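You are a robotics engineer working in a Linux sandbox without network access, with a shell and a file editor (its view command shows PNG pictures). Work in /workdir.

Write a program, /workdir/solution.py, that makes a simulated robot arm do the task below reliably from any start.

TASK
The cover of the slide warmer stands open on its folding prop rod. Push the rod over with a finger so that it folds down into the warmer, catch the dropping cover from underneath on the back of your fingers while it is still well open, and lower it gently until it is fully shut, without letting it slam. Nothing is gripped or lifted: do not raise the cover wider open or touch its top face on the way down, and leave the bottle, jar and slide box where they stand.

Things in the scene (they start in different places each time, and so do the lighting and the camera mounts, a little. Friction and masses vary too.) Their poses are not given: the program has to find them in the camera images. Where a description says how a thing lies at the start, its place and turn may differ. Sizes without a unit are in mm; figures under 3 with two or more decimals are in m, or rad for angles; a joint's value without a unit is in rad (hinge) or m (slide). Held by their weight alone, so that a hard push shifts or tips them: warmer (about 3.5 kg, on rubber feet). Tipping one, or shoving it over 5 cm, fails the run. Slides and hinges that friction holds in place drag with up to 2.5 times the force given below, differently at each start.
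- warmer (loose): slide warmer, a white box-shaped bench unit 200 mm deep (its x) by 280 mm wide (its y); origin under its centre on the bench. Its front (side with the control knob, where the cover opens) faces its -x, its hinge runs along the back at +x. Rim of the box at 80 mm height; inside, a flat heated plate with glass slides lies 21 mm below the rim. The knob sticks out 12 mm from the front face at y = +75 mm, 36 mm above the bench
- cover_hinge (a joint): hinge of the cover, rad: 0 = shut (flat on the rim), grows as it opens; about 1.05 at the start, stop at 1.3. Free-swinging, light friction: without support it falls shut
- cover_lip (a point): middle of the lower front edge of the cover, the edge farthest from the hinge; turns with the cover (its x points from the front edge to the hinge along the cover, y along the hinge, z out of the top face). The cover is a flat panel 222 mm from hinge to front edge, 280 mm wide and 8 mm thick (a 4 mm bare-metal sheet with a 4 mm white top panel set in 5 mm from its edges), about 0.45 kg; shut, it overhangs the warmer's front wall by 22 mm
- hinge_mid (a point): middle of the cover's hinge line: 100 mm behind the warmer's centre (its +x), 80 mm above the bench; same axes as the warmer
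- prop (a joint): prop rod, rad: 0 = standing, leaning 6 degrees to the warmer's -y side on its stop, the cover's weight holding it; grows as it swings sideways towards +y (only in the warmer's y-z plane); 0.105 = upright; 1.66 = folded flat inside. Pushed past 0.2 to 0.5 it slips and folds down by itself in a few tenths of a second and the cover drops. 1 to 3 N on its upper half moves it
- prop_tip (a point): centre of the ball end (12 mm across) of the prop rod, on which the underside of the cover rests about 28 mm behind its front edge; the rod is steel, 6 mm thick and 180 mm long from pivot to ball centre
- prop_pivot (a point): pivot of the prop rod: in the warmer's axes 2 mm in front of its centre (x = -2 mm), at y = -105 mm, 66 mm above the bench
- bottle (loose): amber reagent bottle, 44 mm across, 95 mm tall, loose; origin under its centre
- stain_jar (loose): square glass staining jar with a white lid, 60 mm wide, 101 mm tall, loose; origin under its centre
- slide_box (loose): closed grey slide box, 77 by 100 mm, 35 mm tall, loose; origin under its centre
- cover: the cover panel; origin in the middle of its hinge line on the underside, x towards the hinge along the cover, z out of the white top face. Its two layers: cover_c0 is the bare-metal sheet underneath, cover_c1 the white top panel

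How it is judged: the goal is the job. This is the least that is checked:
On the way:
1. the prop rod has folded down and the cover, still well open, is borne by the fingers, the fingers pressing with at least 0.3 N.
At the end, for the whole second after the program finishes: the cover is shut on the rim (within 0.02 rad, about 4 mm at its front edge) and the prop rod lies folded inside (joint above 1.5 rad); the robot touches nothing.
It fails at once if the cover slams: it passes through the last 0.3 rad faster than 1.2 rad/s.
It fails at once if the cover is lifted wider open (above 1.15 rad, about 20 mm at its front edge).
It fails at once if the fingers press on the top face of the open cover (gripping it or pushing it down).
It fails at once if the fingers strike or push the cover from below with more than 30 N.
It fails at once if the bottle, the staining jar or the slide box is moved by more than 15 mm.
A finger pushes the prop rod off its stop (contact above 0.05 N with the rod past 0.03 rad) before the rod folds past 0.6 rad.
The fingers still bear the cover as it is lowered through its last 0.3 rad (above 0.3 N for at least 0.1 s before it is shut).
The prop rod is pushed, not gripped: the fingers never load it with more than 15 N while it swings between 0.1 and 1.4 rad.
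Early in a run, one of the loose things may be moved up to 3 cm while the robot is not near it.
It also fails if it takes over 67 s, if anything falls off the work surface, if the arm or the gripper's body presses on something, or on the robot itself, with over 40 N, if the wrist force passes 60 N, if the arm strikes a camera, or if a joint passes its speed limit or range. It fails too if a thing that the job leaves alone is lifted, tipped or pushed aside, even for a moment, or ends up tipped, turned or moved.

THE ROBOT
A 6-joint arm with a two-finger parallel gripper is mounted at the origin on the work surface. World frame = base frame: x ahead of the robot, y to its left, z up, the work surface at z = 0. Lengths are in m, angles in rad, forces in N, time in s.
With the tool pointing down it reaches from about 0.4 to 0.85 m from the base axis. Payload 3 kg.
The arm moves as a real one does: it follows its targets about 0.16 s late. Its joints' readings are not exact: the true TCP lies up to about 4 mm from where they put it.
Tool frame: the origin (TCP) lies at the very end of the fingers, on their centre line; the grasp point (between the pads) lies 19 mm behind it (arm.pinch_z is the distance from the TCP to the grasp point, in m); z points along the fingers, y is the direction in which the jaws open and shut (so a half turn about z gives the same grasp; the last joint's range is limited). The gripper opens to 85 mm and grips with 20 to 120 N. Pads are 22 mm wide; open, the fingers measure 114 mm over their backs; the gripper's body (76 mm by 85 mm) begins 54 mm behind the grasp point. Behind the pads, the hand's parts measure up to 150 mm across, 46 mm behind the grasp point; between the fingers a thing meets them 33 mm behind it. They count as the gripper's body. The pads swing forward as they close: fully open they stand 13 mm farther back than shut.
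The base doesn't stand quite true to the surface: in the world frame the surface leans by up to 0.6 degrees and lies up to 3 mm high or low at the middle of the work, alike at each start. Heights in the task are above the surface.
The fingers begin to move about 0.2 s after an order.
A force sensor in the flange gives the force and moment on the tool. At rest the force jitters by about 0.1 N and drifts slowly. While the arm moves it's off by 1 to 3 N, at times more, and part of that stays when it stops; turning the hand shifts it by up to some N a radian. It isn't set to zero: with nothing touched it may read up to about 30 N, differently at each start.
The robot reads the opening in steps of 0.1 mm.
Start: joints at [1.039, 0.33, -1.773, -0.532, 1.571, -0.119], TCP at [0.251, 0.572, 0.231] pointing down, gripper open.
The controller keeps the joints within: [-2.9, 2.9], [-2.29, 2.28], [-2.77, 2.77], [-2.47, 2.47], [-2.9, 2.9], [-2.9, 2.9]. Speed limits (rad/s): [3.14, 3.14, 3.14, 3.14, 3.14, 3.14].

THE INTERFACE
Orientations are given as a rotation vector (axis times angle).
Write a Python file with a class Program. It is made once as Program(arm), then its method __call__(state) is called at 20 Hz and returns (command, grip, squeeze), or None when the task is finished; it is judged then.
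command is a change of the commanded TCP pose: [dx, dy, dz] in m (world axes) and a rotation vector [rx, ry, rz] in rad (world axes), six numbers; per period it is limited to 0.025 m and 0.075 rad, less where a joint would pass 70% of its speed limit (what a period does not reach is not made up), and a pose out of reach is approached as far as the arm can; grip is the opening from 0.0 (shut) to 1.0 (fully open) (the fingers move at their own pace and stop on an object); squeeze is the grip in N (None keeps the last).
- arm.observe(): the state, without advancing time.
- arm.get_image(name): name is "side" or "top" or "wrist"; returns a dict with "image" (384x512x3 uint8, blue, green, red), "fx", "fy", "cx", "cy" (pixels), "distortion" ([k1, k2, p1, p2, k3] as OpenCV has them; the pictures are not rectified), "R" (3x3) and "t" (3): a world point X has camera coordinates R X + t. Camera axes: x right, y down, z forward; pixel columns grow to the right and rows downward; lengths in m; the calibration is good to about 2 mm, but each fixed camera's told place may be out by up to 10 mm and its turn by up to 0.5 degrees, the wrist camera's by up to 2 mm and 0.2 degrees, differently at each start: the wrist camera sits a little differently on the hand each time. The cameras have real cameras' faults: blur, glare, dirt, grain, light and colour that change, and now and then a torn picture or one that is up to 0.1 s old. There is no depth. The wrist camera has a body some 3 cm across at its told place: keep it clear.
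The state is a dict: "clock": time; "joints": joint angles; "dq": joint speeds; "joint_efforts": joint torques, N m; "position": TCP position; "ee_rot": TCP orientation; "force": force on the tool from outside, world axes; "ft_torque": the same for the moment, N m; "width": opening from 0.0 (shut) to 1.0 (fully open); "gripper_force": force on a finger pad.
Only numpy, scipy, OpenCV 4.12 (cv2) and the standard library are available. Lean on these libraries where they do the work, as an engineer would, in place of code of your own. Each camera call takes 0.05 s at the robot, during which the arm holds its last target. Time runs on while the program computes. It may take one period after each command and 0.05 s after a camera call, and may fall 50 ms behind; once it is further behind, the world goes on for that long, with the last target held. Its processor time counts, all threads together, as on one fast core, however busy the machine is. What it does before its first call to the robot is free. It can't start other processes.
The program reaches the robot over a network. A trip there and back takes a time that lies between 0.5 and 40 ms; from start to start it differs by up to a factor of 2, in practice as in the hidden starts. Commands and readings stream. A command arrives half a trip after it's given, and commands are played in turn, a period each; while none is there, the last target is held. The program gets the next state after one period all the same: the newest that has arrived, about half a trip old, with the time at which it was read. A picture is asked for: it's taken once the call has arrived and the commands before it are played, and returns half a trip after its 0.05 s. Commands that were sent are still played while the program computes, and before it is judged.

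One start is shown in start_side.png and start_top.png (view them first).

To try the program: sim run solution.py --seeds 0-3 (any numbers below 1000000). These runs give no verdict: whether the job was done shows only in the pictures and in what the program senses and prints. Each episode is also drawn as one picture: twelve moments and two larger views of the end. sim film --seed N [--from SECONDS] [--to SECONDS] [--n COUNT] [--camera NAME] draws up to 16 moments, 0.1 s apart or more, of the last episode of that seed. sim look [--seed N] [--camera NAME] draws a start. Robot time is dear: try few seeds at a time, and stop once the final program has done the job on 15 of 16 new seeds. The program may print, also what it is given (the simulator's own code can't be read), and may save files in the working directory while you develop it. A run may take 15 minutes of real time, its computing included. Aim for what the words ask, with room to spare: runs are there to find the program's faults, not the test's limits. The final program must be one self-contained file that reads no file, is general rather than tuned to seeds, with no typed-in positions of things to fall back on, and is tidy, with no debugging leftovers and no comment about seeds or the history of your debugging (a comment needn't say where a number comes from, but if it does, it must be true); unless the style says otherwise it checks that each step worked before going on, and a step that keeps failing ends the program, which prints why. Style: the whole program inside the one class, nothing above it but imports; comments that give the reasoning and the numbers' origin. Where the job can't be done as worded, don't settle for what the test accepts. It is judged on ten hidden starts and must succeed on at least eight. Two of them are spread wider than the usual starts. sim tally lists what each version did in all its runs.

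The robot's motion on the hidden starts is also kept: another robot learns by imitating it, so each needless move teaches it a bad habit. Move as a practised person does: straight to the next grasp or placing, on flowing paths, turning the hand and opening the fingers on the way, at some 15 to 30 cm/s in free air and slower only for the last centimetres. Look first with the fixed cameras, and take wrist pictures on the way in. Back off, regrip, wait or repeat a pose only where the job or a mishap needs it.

View /workdir/start_side.png

View /workdir/start_top.png

```bash
cd /workdir; ls -la; sim --help; nproc; python3 -c "import cv2,scipy,sys;print(cv2.__version__,scipy.__version__,sys.version)"; pip list 2>/dev/null
```

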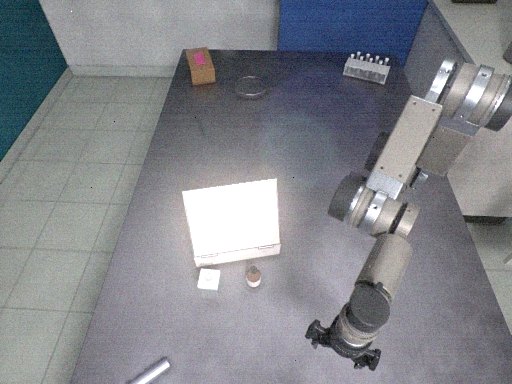

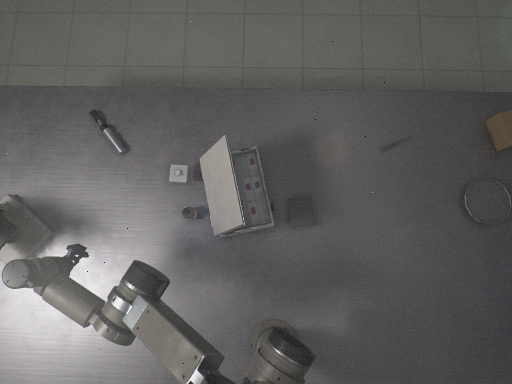

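```text
total 676
drwxr-xr-x  3 agent agent   4096 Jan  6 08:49 .
drwxr-xr-x 23 root  root    4096 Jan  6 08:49 ..
drwxr-xr-x  2 agent agent   4096 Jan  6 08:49 pics
-rw-r--r--  1 agent agent 371627 Jan  1  1970 start_side.png
-rw-r--r--  1 agent agent 306215 Jan  1  1970 start_top.png
usage: sim [-h] {run,look,film,tally} ...

positional arguments:
  {run,look,film,tally}

options:
  -h, --help            show this help message and exit
4
4.12.0 1.16.1 3.13.15 (main, Aug  5 2026, 12:25:43) [GCC 15.3.0]
```

```bash
cd /workdir; sim run --help; sim look --help; sim film --help; sim tally; ls pics; sim look --seed 1; sim look --seed 1 --camera wrist
```

```text
usage: sim run [-h] [--seeds SEEDS] [--film] program

positional arguments:
  program

options:
  -h, --help     show this help message and exit
  --seeds SEEDS
  --film
usage: sim look [-h] [--seed SEED] [--camera CAMERA]

options:
  -h, --help       show this help message and exit
  --seed SEED
  --camera CAMERA
usage: sim film [-h] [--seed SEED] [--from START] [--to STOP] [--n N]
                [--camera CAMERA]

options:
  -h, --help       show this help message and exit
  --seed SEED
  --from START
  --to STOP
  --n N
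  --camera CAMERA
no runs yet
picture: /workdir/pics/look_1.png
picture: /workdir/pics/look_2.png
```

View /workdir/pics/look_1.png

View /workdir/pics/look_2.png

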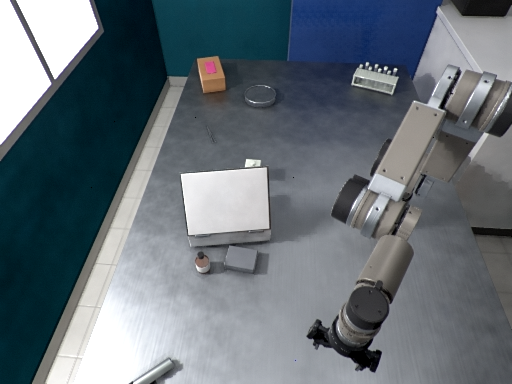

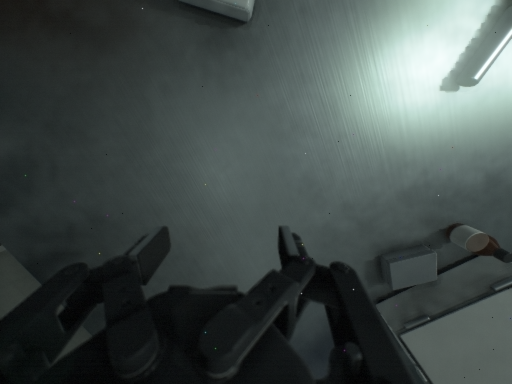

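```bash
cd /workdir; mkdir -p data dev; cat > dev/grab.py <<'E'
import numpy as np, pickle, time, os
class Program:
    def __init__(s, arm):
        s.arm=arm
    def __call__(s, st):
        d={'st':st}
        for n in ('top','side','wrist'):
            d[n]=[s.arm.get_image(n) for _ in range(3 if n!='wrist' else 1)]
        k=len(os.listdir('/workdir/data'))
        pickle.dump(d,open('/workdir/data/g%d.pkl'%time.time_ns(),'wb'))
        print(st, s.arm.pinch_z, [a for a in dir(s.arm) if a[0]!='_'])
        for n in ('top','side','wrist'):
            print(n,{k:v for k,v in d[n][0].items() if k!='image'})
        return None
E
time sim run dev/grab.py --seeds 0-1; ls data
```

```bash
cd /workdir; for s in 2 3 4 5 6 7 8 9 10 11 12 13; do sim look --seed $s --camera top; done; ls pics
```

```text
seed 0: ran (1.76 s)
  peaks (forces smoothed over 0.04 s; joint_speed as a share of its limit): {'wrist_N': 0.02, 'joint_speed': 0.0}
  printed:
    {'clock': 0.0, 'joints': array([ 1.03907978,  0.33037094, -1.77323712, -0.53166234,  1.57080045,
           -0.11906126]), 'dq': array([ 0.00049574, -0.0002023 , -0.00102569, -0.00029268, -0.00072522,
           -0.00010837]), 'joint_efforts': array([-2.04074431e-01, -4.90815805e+01,  2.30532111e+01, -5.64448208e+00,
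           -3.89128712e-03,  1.41289811e-03]), 'position': array([0.25058036, 0.57232321, 0.23075739]), 'ee_rot': array([ 2.62899969e+00,  1.71894726e+00, -1.62039386e-03]), 'force': array([  4.43061646,   8.16058803, -13.64633515]), 'ft_torque': array([ 0.19334302, -0.25334929, -0.08734452]), 'gripper_force': 0.0, 'width': 1.0006440281030444} 0.0187 ['PlanningError', 'get_image', 'observe', 'pinch_z']
    top {'fx': 370.9653333333333, 'fy': 371.09866666666665, 'cx': 257.036, 'cy': 191.57466666666667, 'distortion': array([ 8.700e-03, -5.664e-02, -3.500e-04,  8.000e-05,  3.764e-02]), 'R': array([[-0.010116  , -0.99994186,  0.00373514],
           [-0.98277755,  0.00925295, -0.18456073],
           [ 0.18451544, -0.00553783, -0.98281401]]), 't': array([0.05258219, 0.51557369, 1.22574217])}
    side {'fx': 349.00800000000004, 'fy': 348.10400000000004, 'cx': 247.98000000000002, 'cy': 193.44400000000002, 'distortion': array([-0.05142,  0.05377, -0.00019,  0.00067, -0.01749]), 'R': array([[-0.99188128, -0.12500101,  0.02337259],
           [-0.10950455,  0.74611934, -0.65674553],
           [ 0.06465512, -0.65397299, -0.75374998]]), 't': array([0.48772227, 0.12714748, 1.27139095])}
    wrist {'fx': 187.11617792421742, 'fy': 186.69232289950577, 'cx': 253.93110378912684, 'cy': 190.43087314662273, 'distortion': array([0., 0., 0., 0., 0.]), 'R': array([[ 9.16244390e-01, -4.00619665e-01, -3.17701261e-04],
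           [-3.81184436e-01, -8.72038157e-01,  3.06998174e-01],
           [-1.23266554e-01, -2.81164252e-01, -9.51710050e-01]]), 't': array([-0.0232307 ,  0.55524812,  0.57082147])}
seed 1: ran (1.78 s)
  peaks (forces smoothed over 0.04 s; joint_speed as a share of its limit): {'wrist_N': 0.02, 'joint_speed': 0.0}
  printed:
    {'clock': 0.0, 'joints': array([ 1.03910832,  0.3303971 , -1.77327693, -0.53169075,  1.57080851,
           -0.11898576]), 'dq': array([-0.00023234,  0.00031094, -0.0008704 ,  0.00010169,  0.0013008 ,
            0.00081029]), 'joint_efforts': array([-2.03320140e-01, -4.90861417e+01,  2.30549326e+01, -5.64396552e+00,
           -4.75866609e-05,  3.26070543e-03]), 'position': array([0.25055731, 0.57232256, 0.23072772]), 'ee_rot': array([ 2.62903208e+00,  1.71888031e+00, -1.67882118e-03]), 'force': array([ 1.11715338, -8.03287735, -3.52572232]), 'ft_torque': array([-0.07258728,  0.04139657, -0.09662478]), 'gripper_force': 0.0, 'width': 1.0006440281030444} 0.0187 ['PlanningError', 'get_image', 'observe', 'pinch_z']
    top {'fx': 370.9653333333333, 'fy': 371.09866666666665, 'cx': 257.036, 'cy': 191.57466666666667, 'distortion': array([ 8.700e-03, -5.664e-02, -3.500e-04,  8.000e-05,  3.764e-02]), 'R': array([[-0.04168627, -0.99908737, -0.00931054],
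           [-0.98032522,  0.04269935, -0.19271539],
           [ 0.19293707,  0.00109377, -0.98121052]]), 't': array([0.08971213, 0.5047072 , 1.24288536])}
    side {'fx': 349.00800000000004, 'fy': 348.10400000000004, 'cx': 247.98000000000002, 'cy': 193.44400000000002, 'distortion': array([-0.05142,  0.05377, -0.00019,  0.00067, -0.01749]), 'R': array([[-0.99620161, -0.08687351, -0.00594474],
           [-0.06182983,  0.75378612, -0.65420453],
           [ 0.06131411, -0.65135204, -0.75629432]]), 't': array([0.49039102, 0.09780639, 1.29365418])}
    wrist {'fx': 187.11617792421742, 'fy': 186.69232289950577, 'cx': 253.93110378912684, 'cy': 190.43087314662273, 'distortion': array([0., 0., 0., 0., 0.]), 'R': array([[ 9.16244566e-01, -4.00619263e-01, -3.17857524e-04],
           [-3.81184013e-01, -8.72038355e-01,  3.06998137e-01],
           [-1.23266551e-01, -2.81164212e-01, -9.51710063e-01]]), 't': array([-0.02322983,  0.55524844,  0.5708206 ])}
2 run
g1799225474322195601.pkl
g1799225475081630212.pkl

real	0m6.858s
user	0m0.051s
sys	0m0.003s
```

```text
picture: /workdir/pics/look_3.png
picture: /workdir/pics/look_4.png
picture: /workdir/pics/look_5.png
picture: /workdir/pics/look_6.png
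picture: /workdir/pics/look_7.png
picture: /workdir/pics/look_8.png
picture: /workdir/pics/look_9.png
picture: /workdir/pics/look_10.png
picture: /workdir/pics/look_11.png
picture: /workdir/pics/look_12.png
picture: /workdir/pics/look_13.png
picture: /workdir/pics/look_14.png
look_1.png
look_10.png
look_11.png
look_12.png
look_13.png
look_14.png
look_2.png
look_3.png
look_4.png
look_5.png
look_6.png
look_7.png
look_8.png
look_9.png
```

```bash
cd /workdir; python3 -c "
import cv2,numpy as np
im=[cv2.imread('pics/look_%d.png'%i) for i in range(3,15)]
cv2.imwrite('m.png',np.vstack([np.hstack(im[i*3:i*3+3]) for i in range(4)]))"
```

View /workdir/m.png

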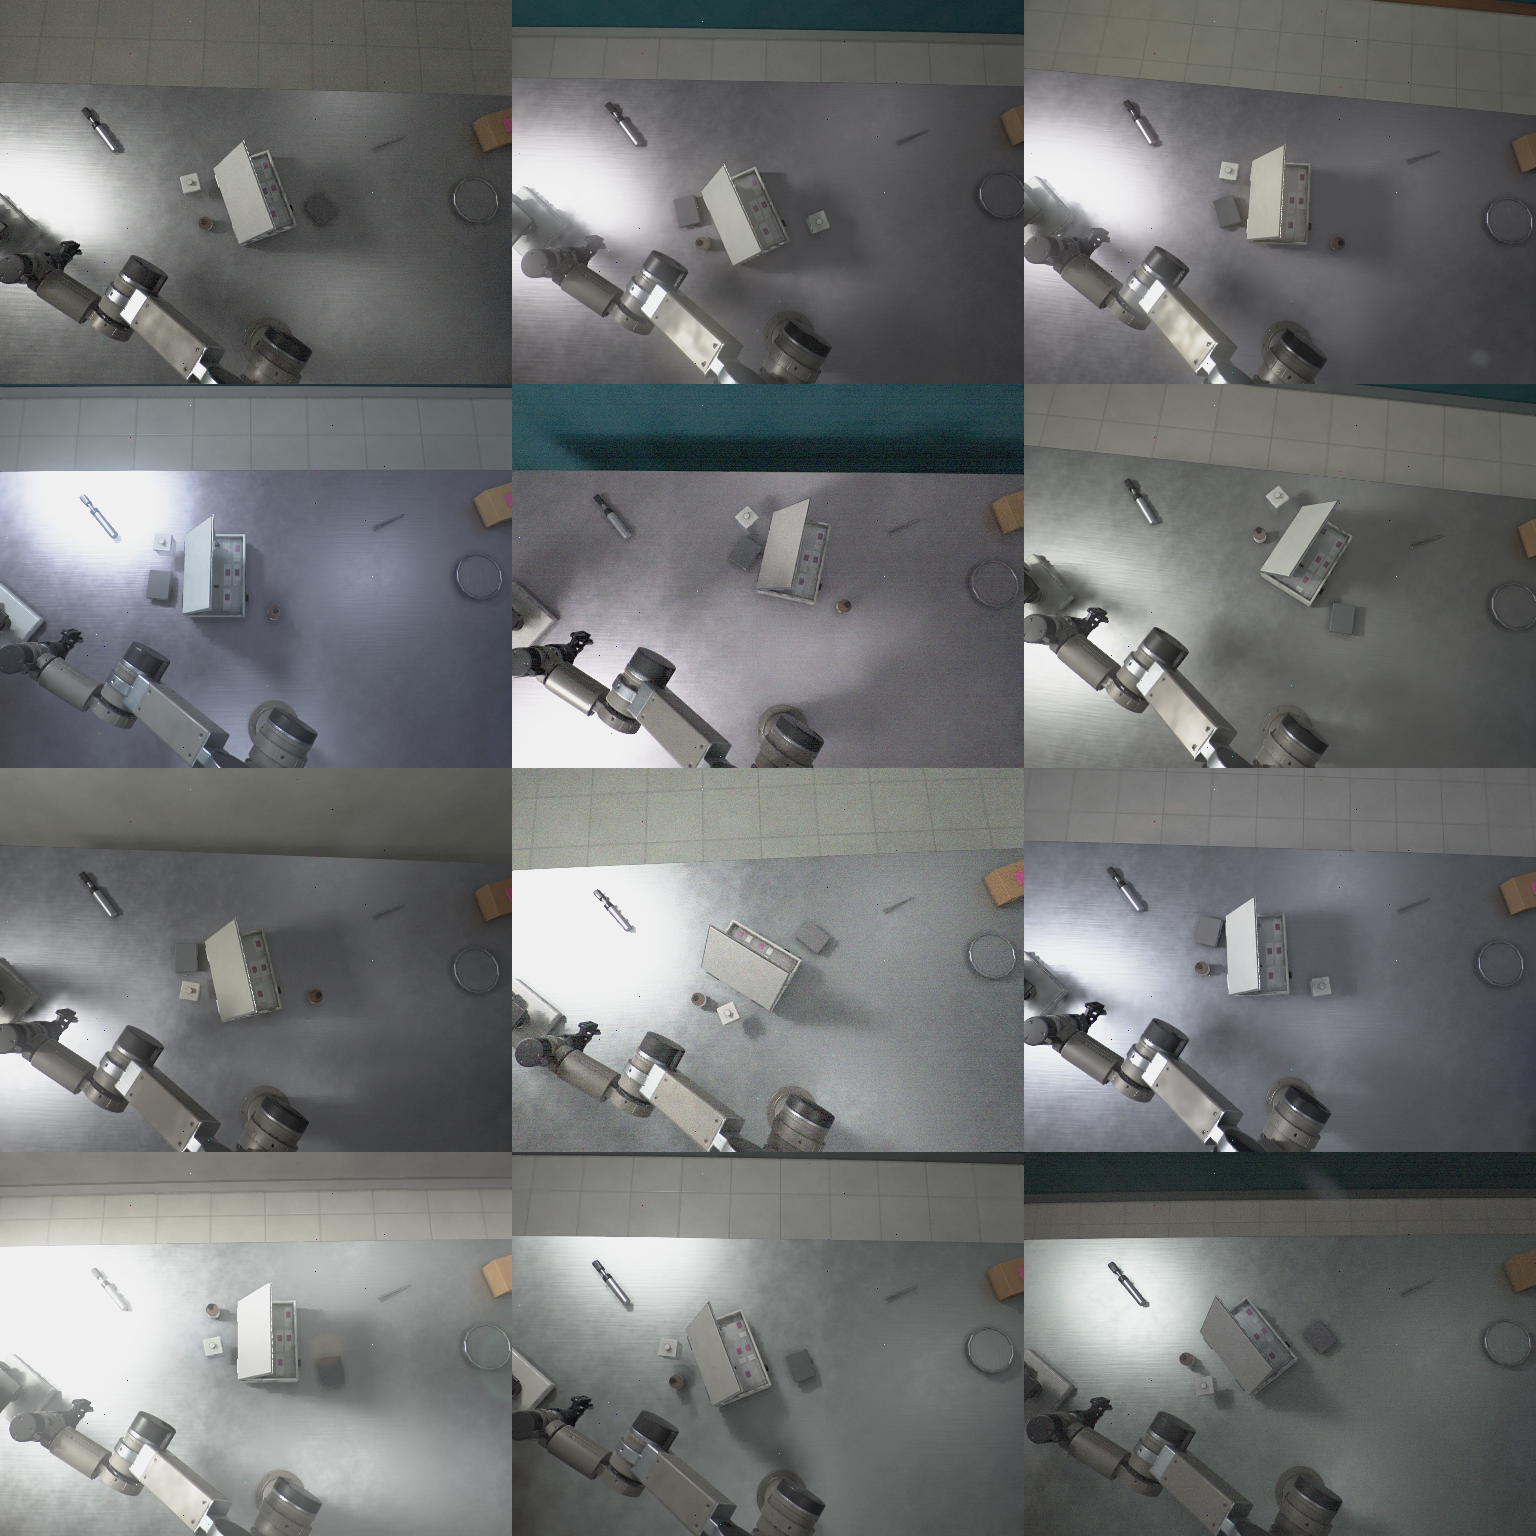

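```bash
cd /workdir; cat > dev/kin.py <<'E'
import numpy as np, pickle
class Program:
    def __init__(s, arm):
        s.arm=arm; s.log=[]; s.im=[]; s.g=s.run()
    def run(s):
        segs=[([0,0,.2,0,0,0],20),([.25,-.3,0,0,0,-.7],30),([.05,-.4,0,.7,0,-.4],35),([0,-.1,-.05,.3,0,0],15),([.1,0,0,0,0,.6],20),([-.15,0,.05,0,-.3,-.9],30)]
        for d,n in segs:
            for i in range(n):
                yield np.array(d)/n*(1-np.cos(2*np.pi*(i+.5)/n))
            for i in range(6): yield np.zeros(6)
            s.im.append({n:s.arm.get_image(n) for n in('top','side','wrist')}|{'st':s.arm.observe()})
    def __call__(s, st):
        c=next(s.g,None)
        s.log.append((st,c))
        if c is None:
            pickle.dump((s.log,s.im),open('/workdir/dev/kin.pkl','wb')); return None
        return c,0.0,None
E
sim run dev/kin.py --seeds 0; python3 -c "
import pickle,cv2,numpy as np
l,im=pickle.load(open('dev/kin.pkl','rb'))
for i in im: print(i['st']['joints'].round(3),i['st']['position'].round(3),i['st']['force'].round(2))
cv2.imwrite('m.png',np.vstack([np.hstack([i[n]['image'] for n in('top','side','wrist')]) for i in im[2:]]))"
```

View /workdir/m.png

```text
seed 0: ran (11.8 s)
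  peaks (forces smoothed over 0.04 s; joint_speed as a share of its limit): {'wrist_N': 2.0, 'joint_speed': 0.69}
seed 0 drawn, picture: /workdir/pics/film_3_0.png
1 run
[ 1.039  0.209 -1.271  0.091  1.571 -0.119] [0.251 0.572 0.431] [  4.41   8.3  -13.97]
[ 0.373  0.051 -1.452  0.068  1.571 -0.086] [0.499 0.275 0.431] [  7.41   6.26 -13.57]
[-0.603  0.128 -1.309  0.444  2.203 -0.747] [ 0.549 -0.125  0.431] [  9.34   3.52 -11.77]
[-0.784  0.516 -0.83   0.952  2.316 -1.097] [ 0.549 -0.225  0.381] [  9.03   3.69 -11.53]
[-0.613  1.006 -0.     1.408  2.089 -1.356] [ 0.581 -0.18   0.333] [  7.95   5.42 -11.14]
[-0.995 -0.294 -2.009  0.187  2.559 -0.928] [ 0.431 -0.18   0.383] [ 8.5   0.87 -9.97]
```

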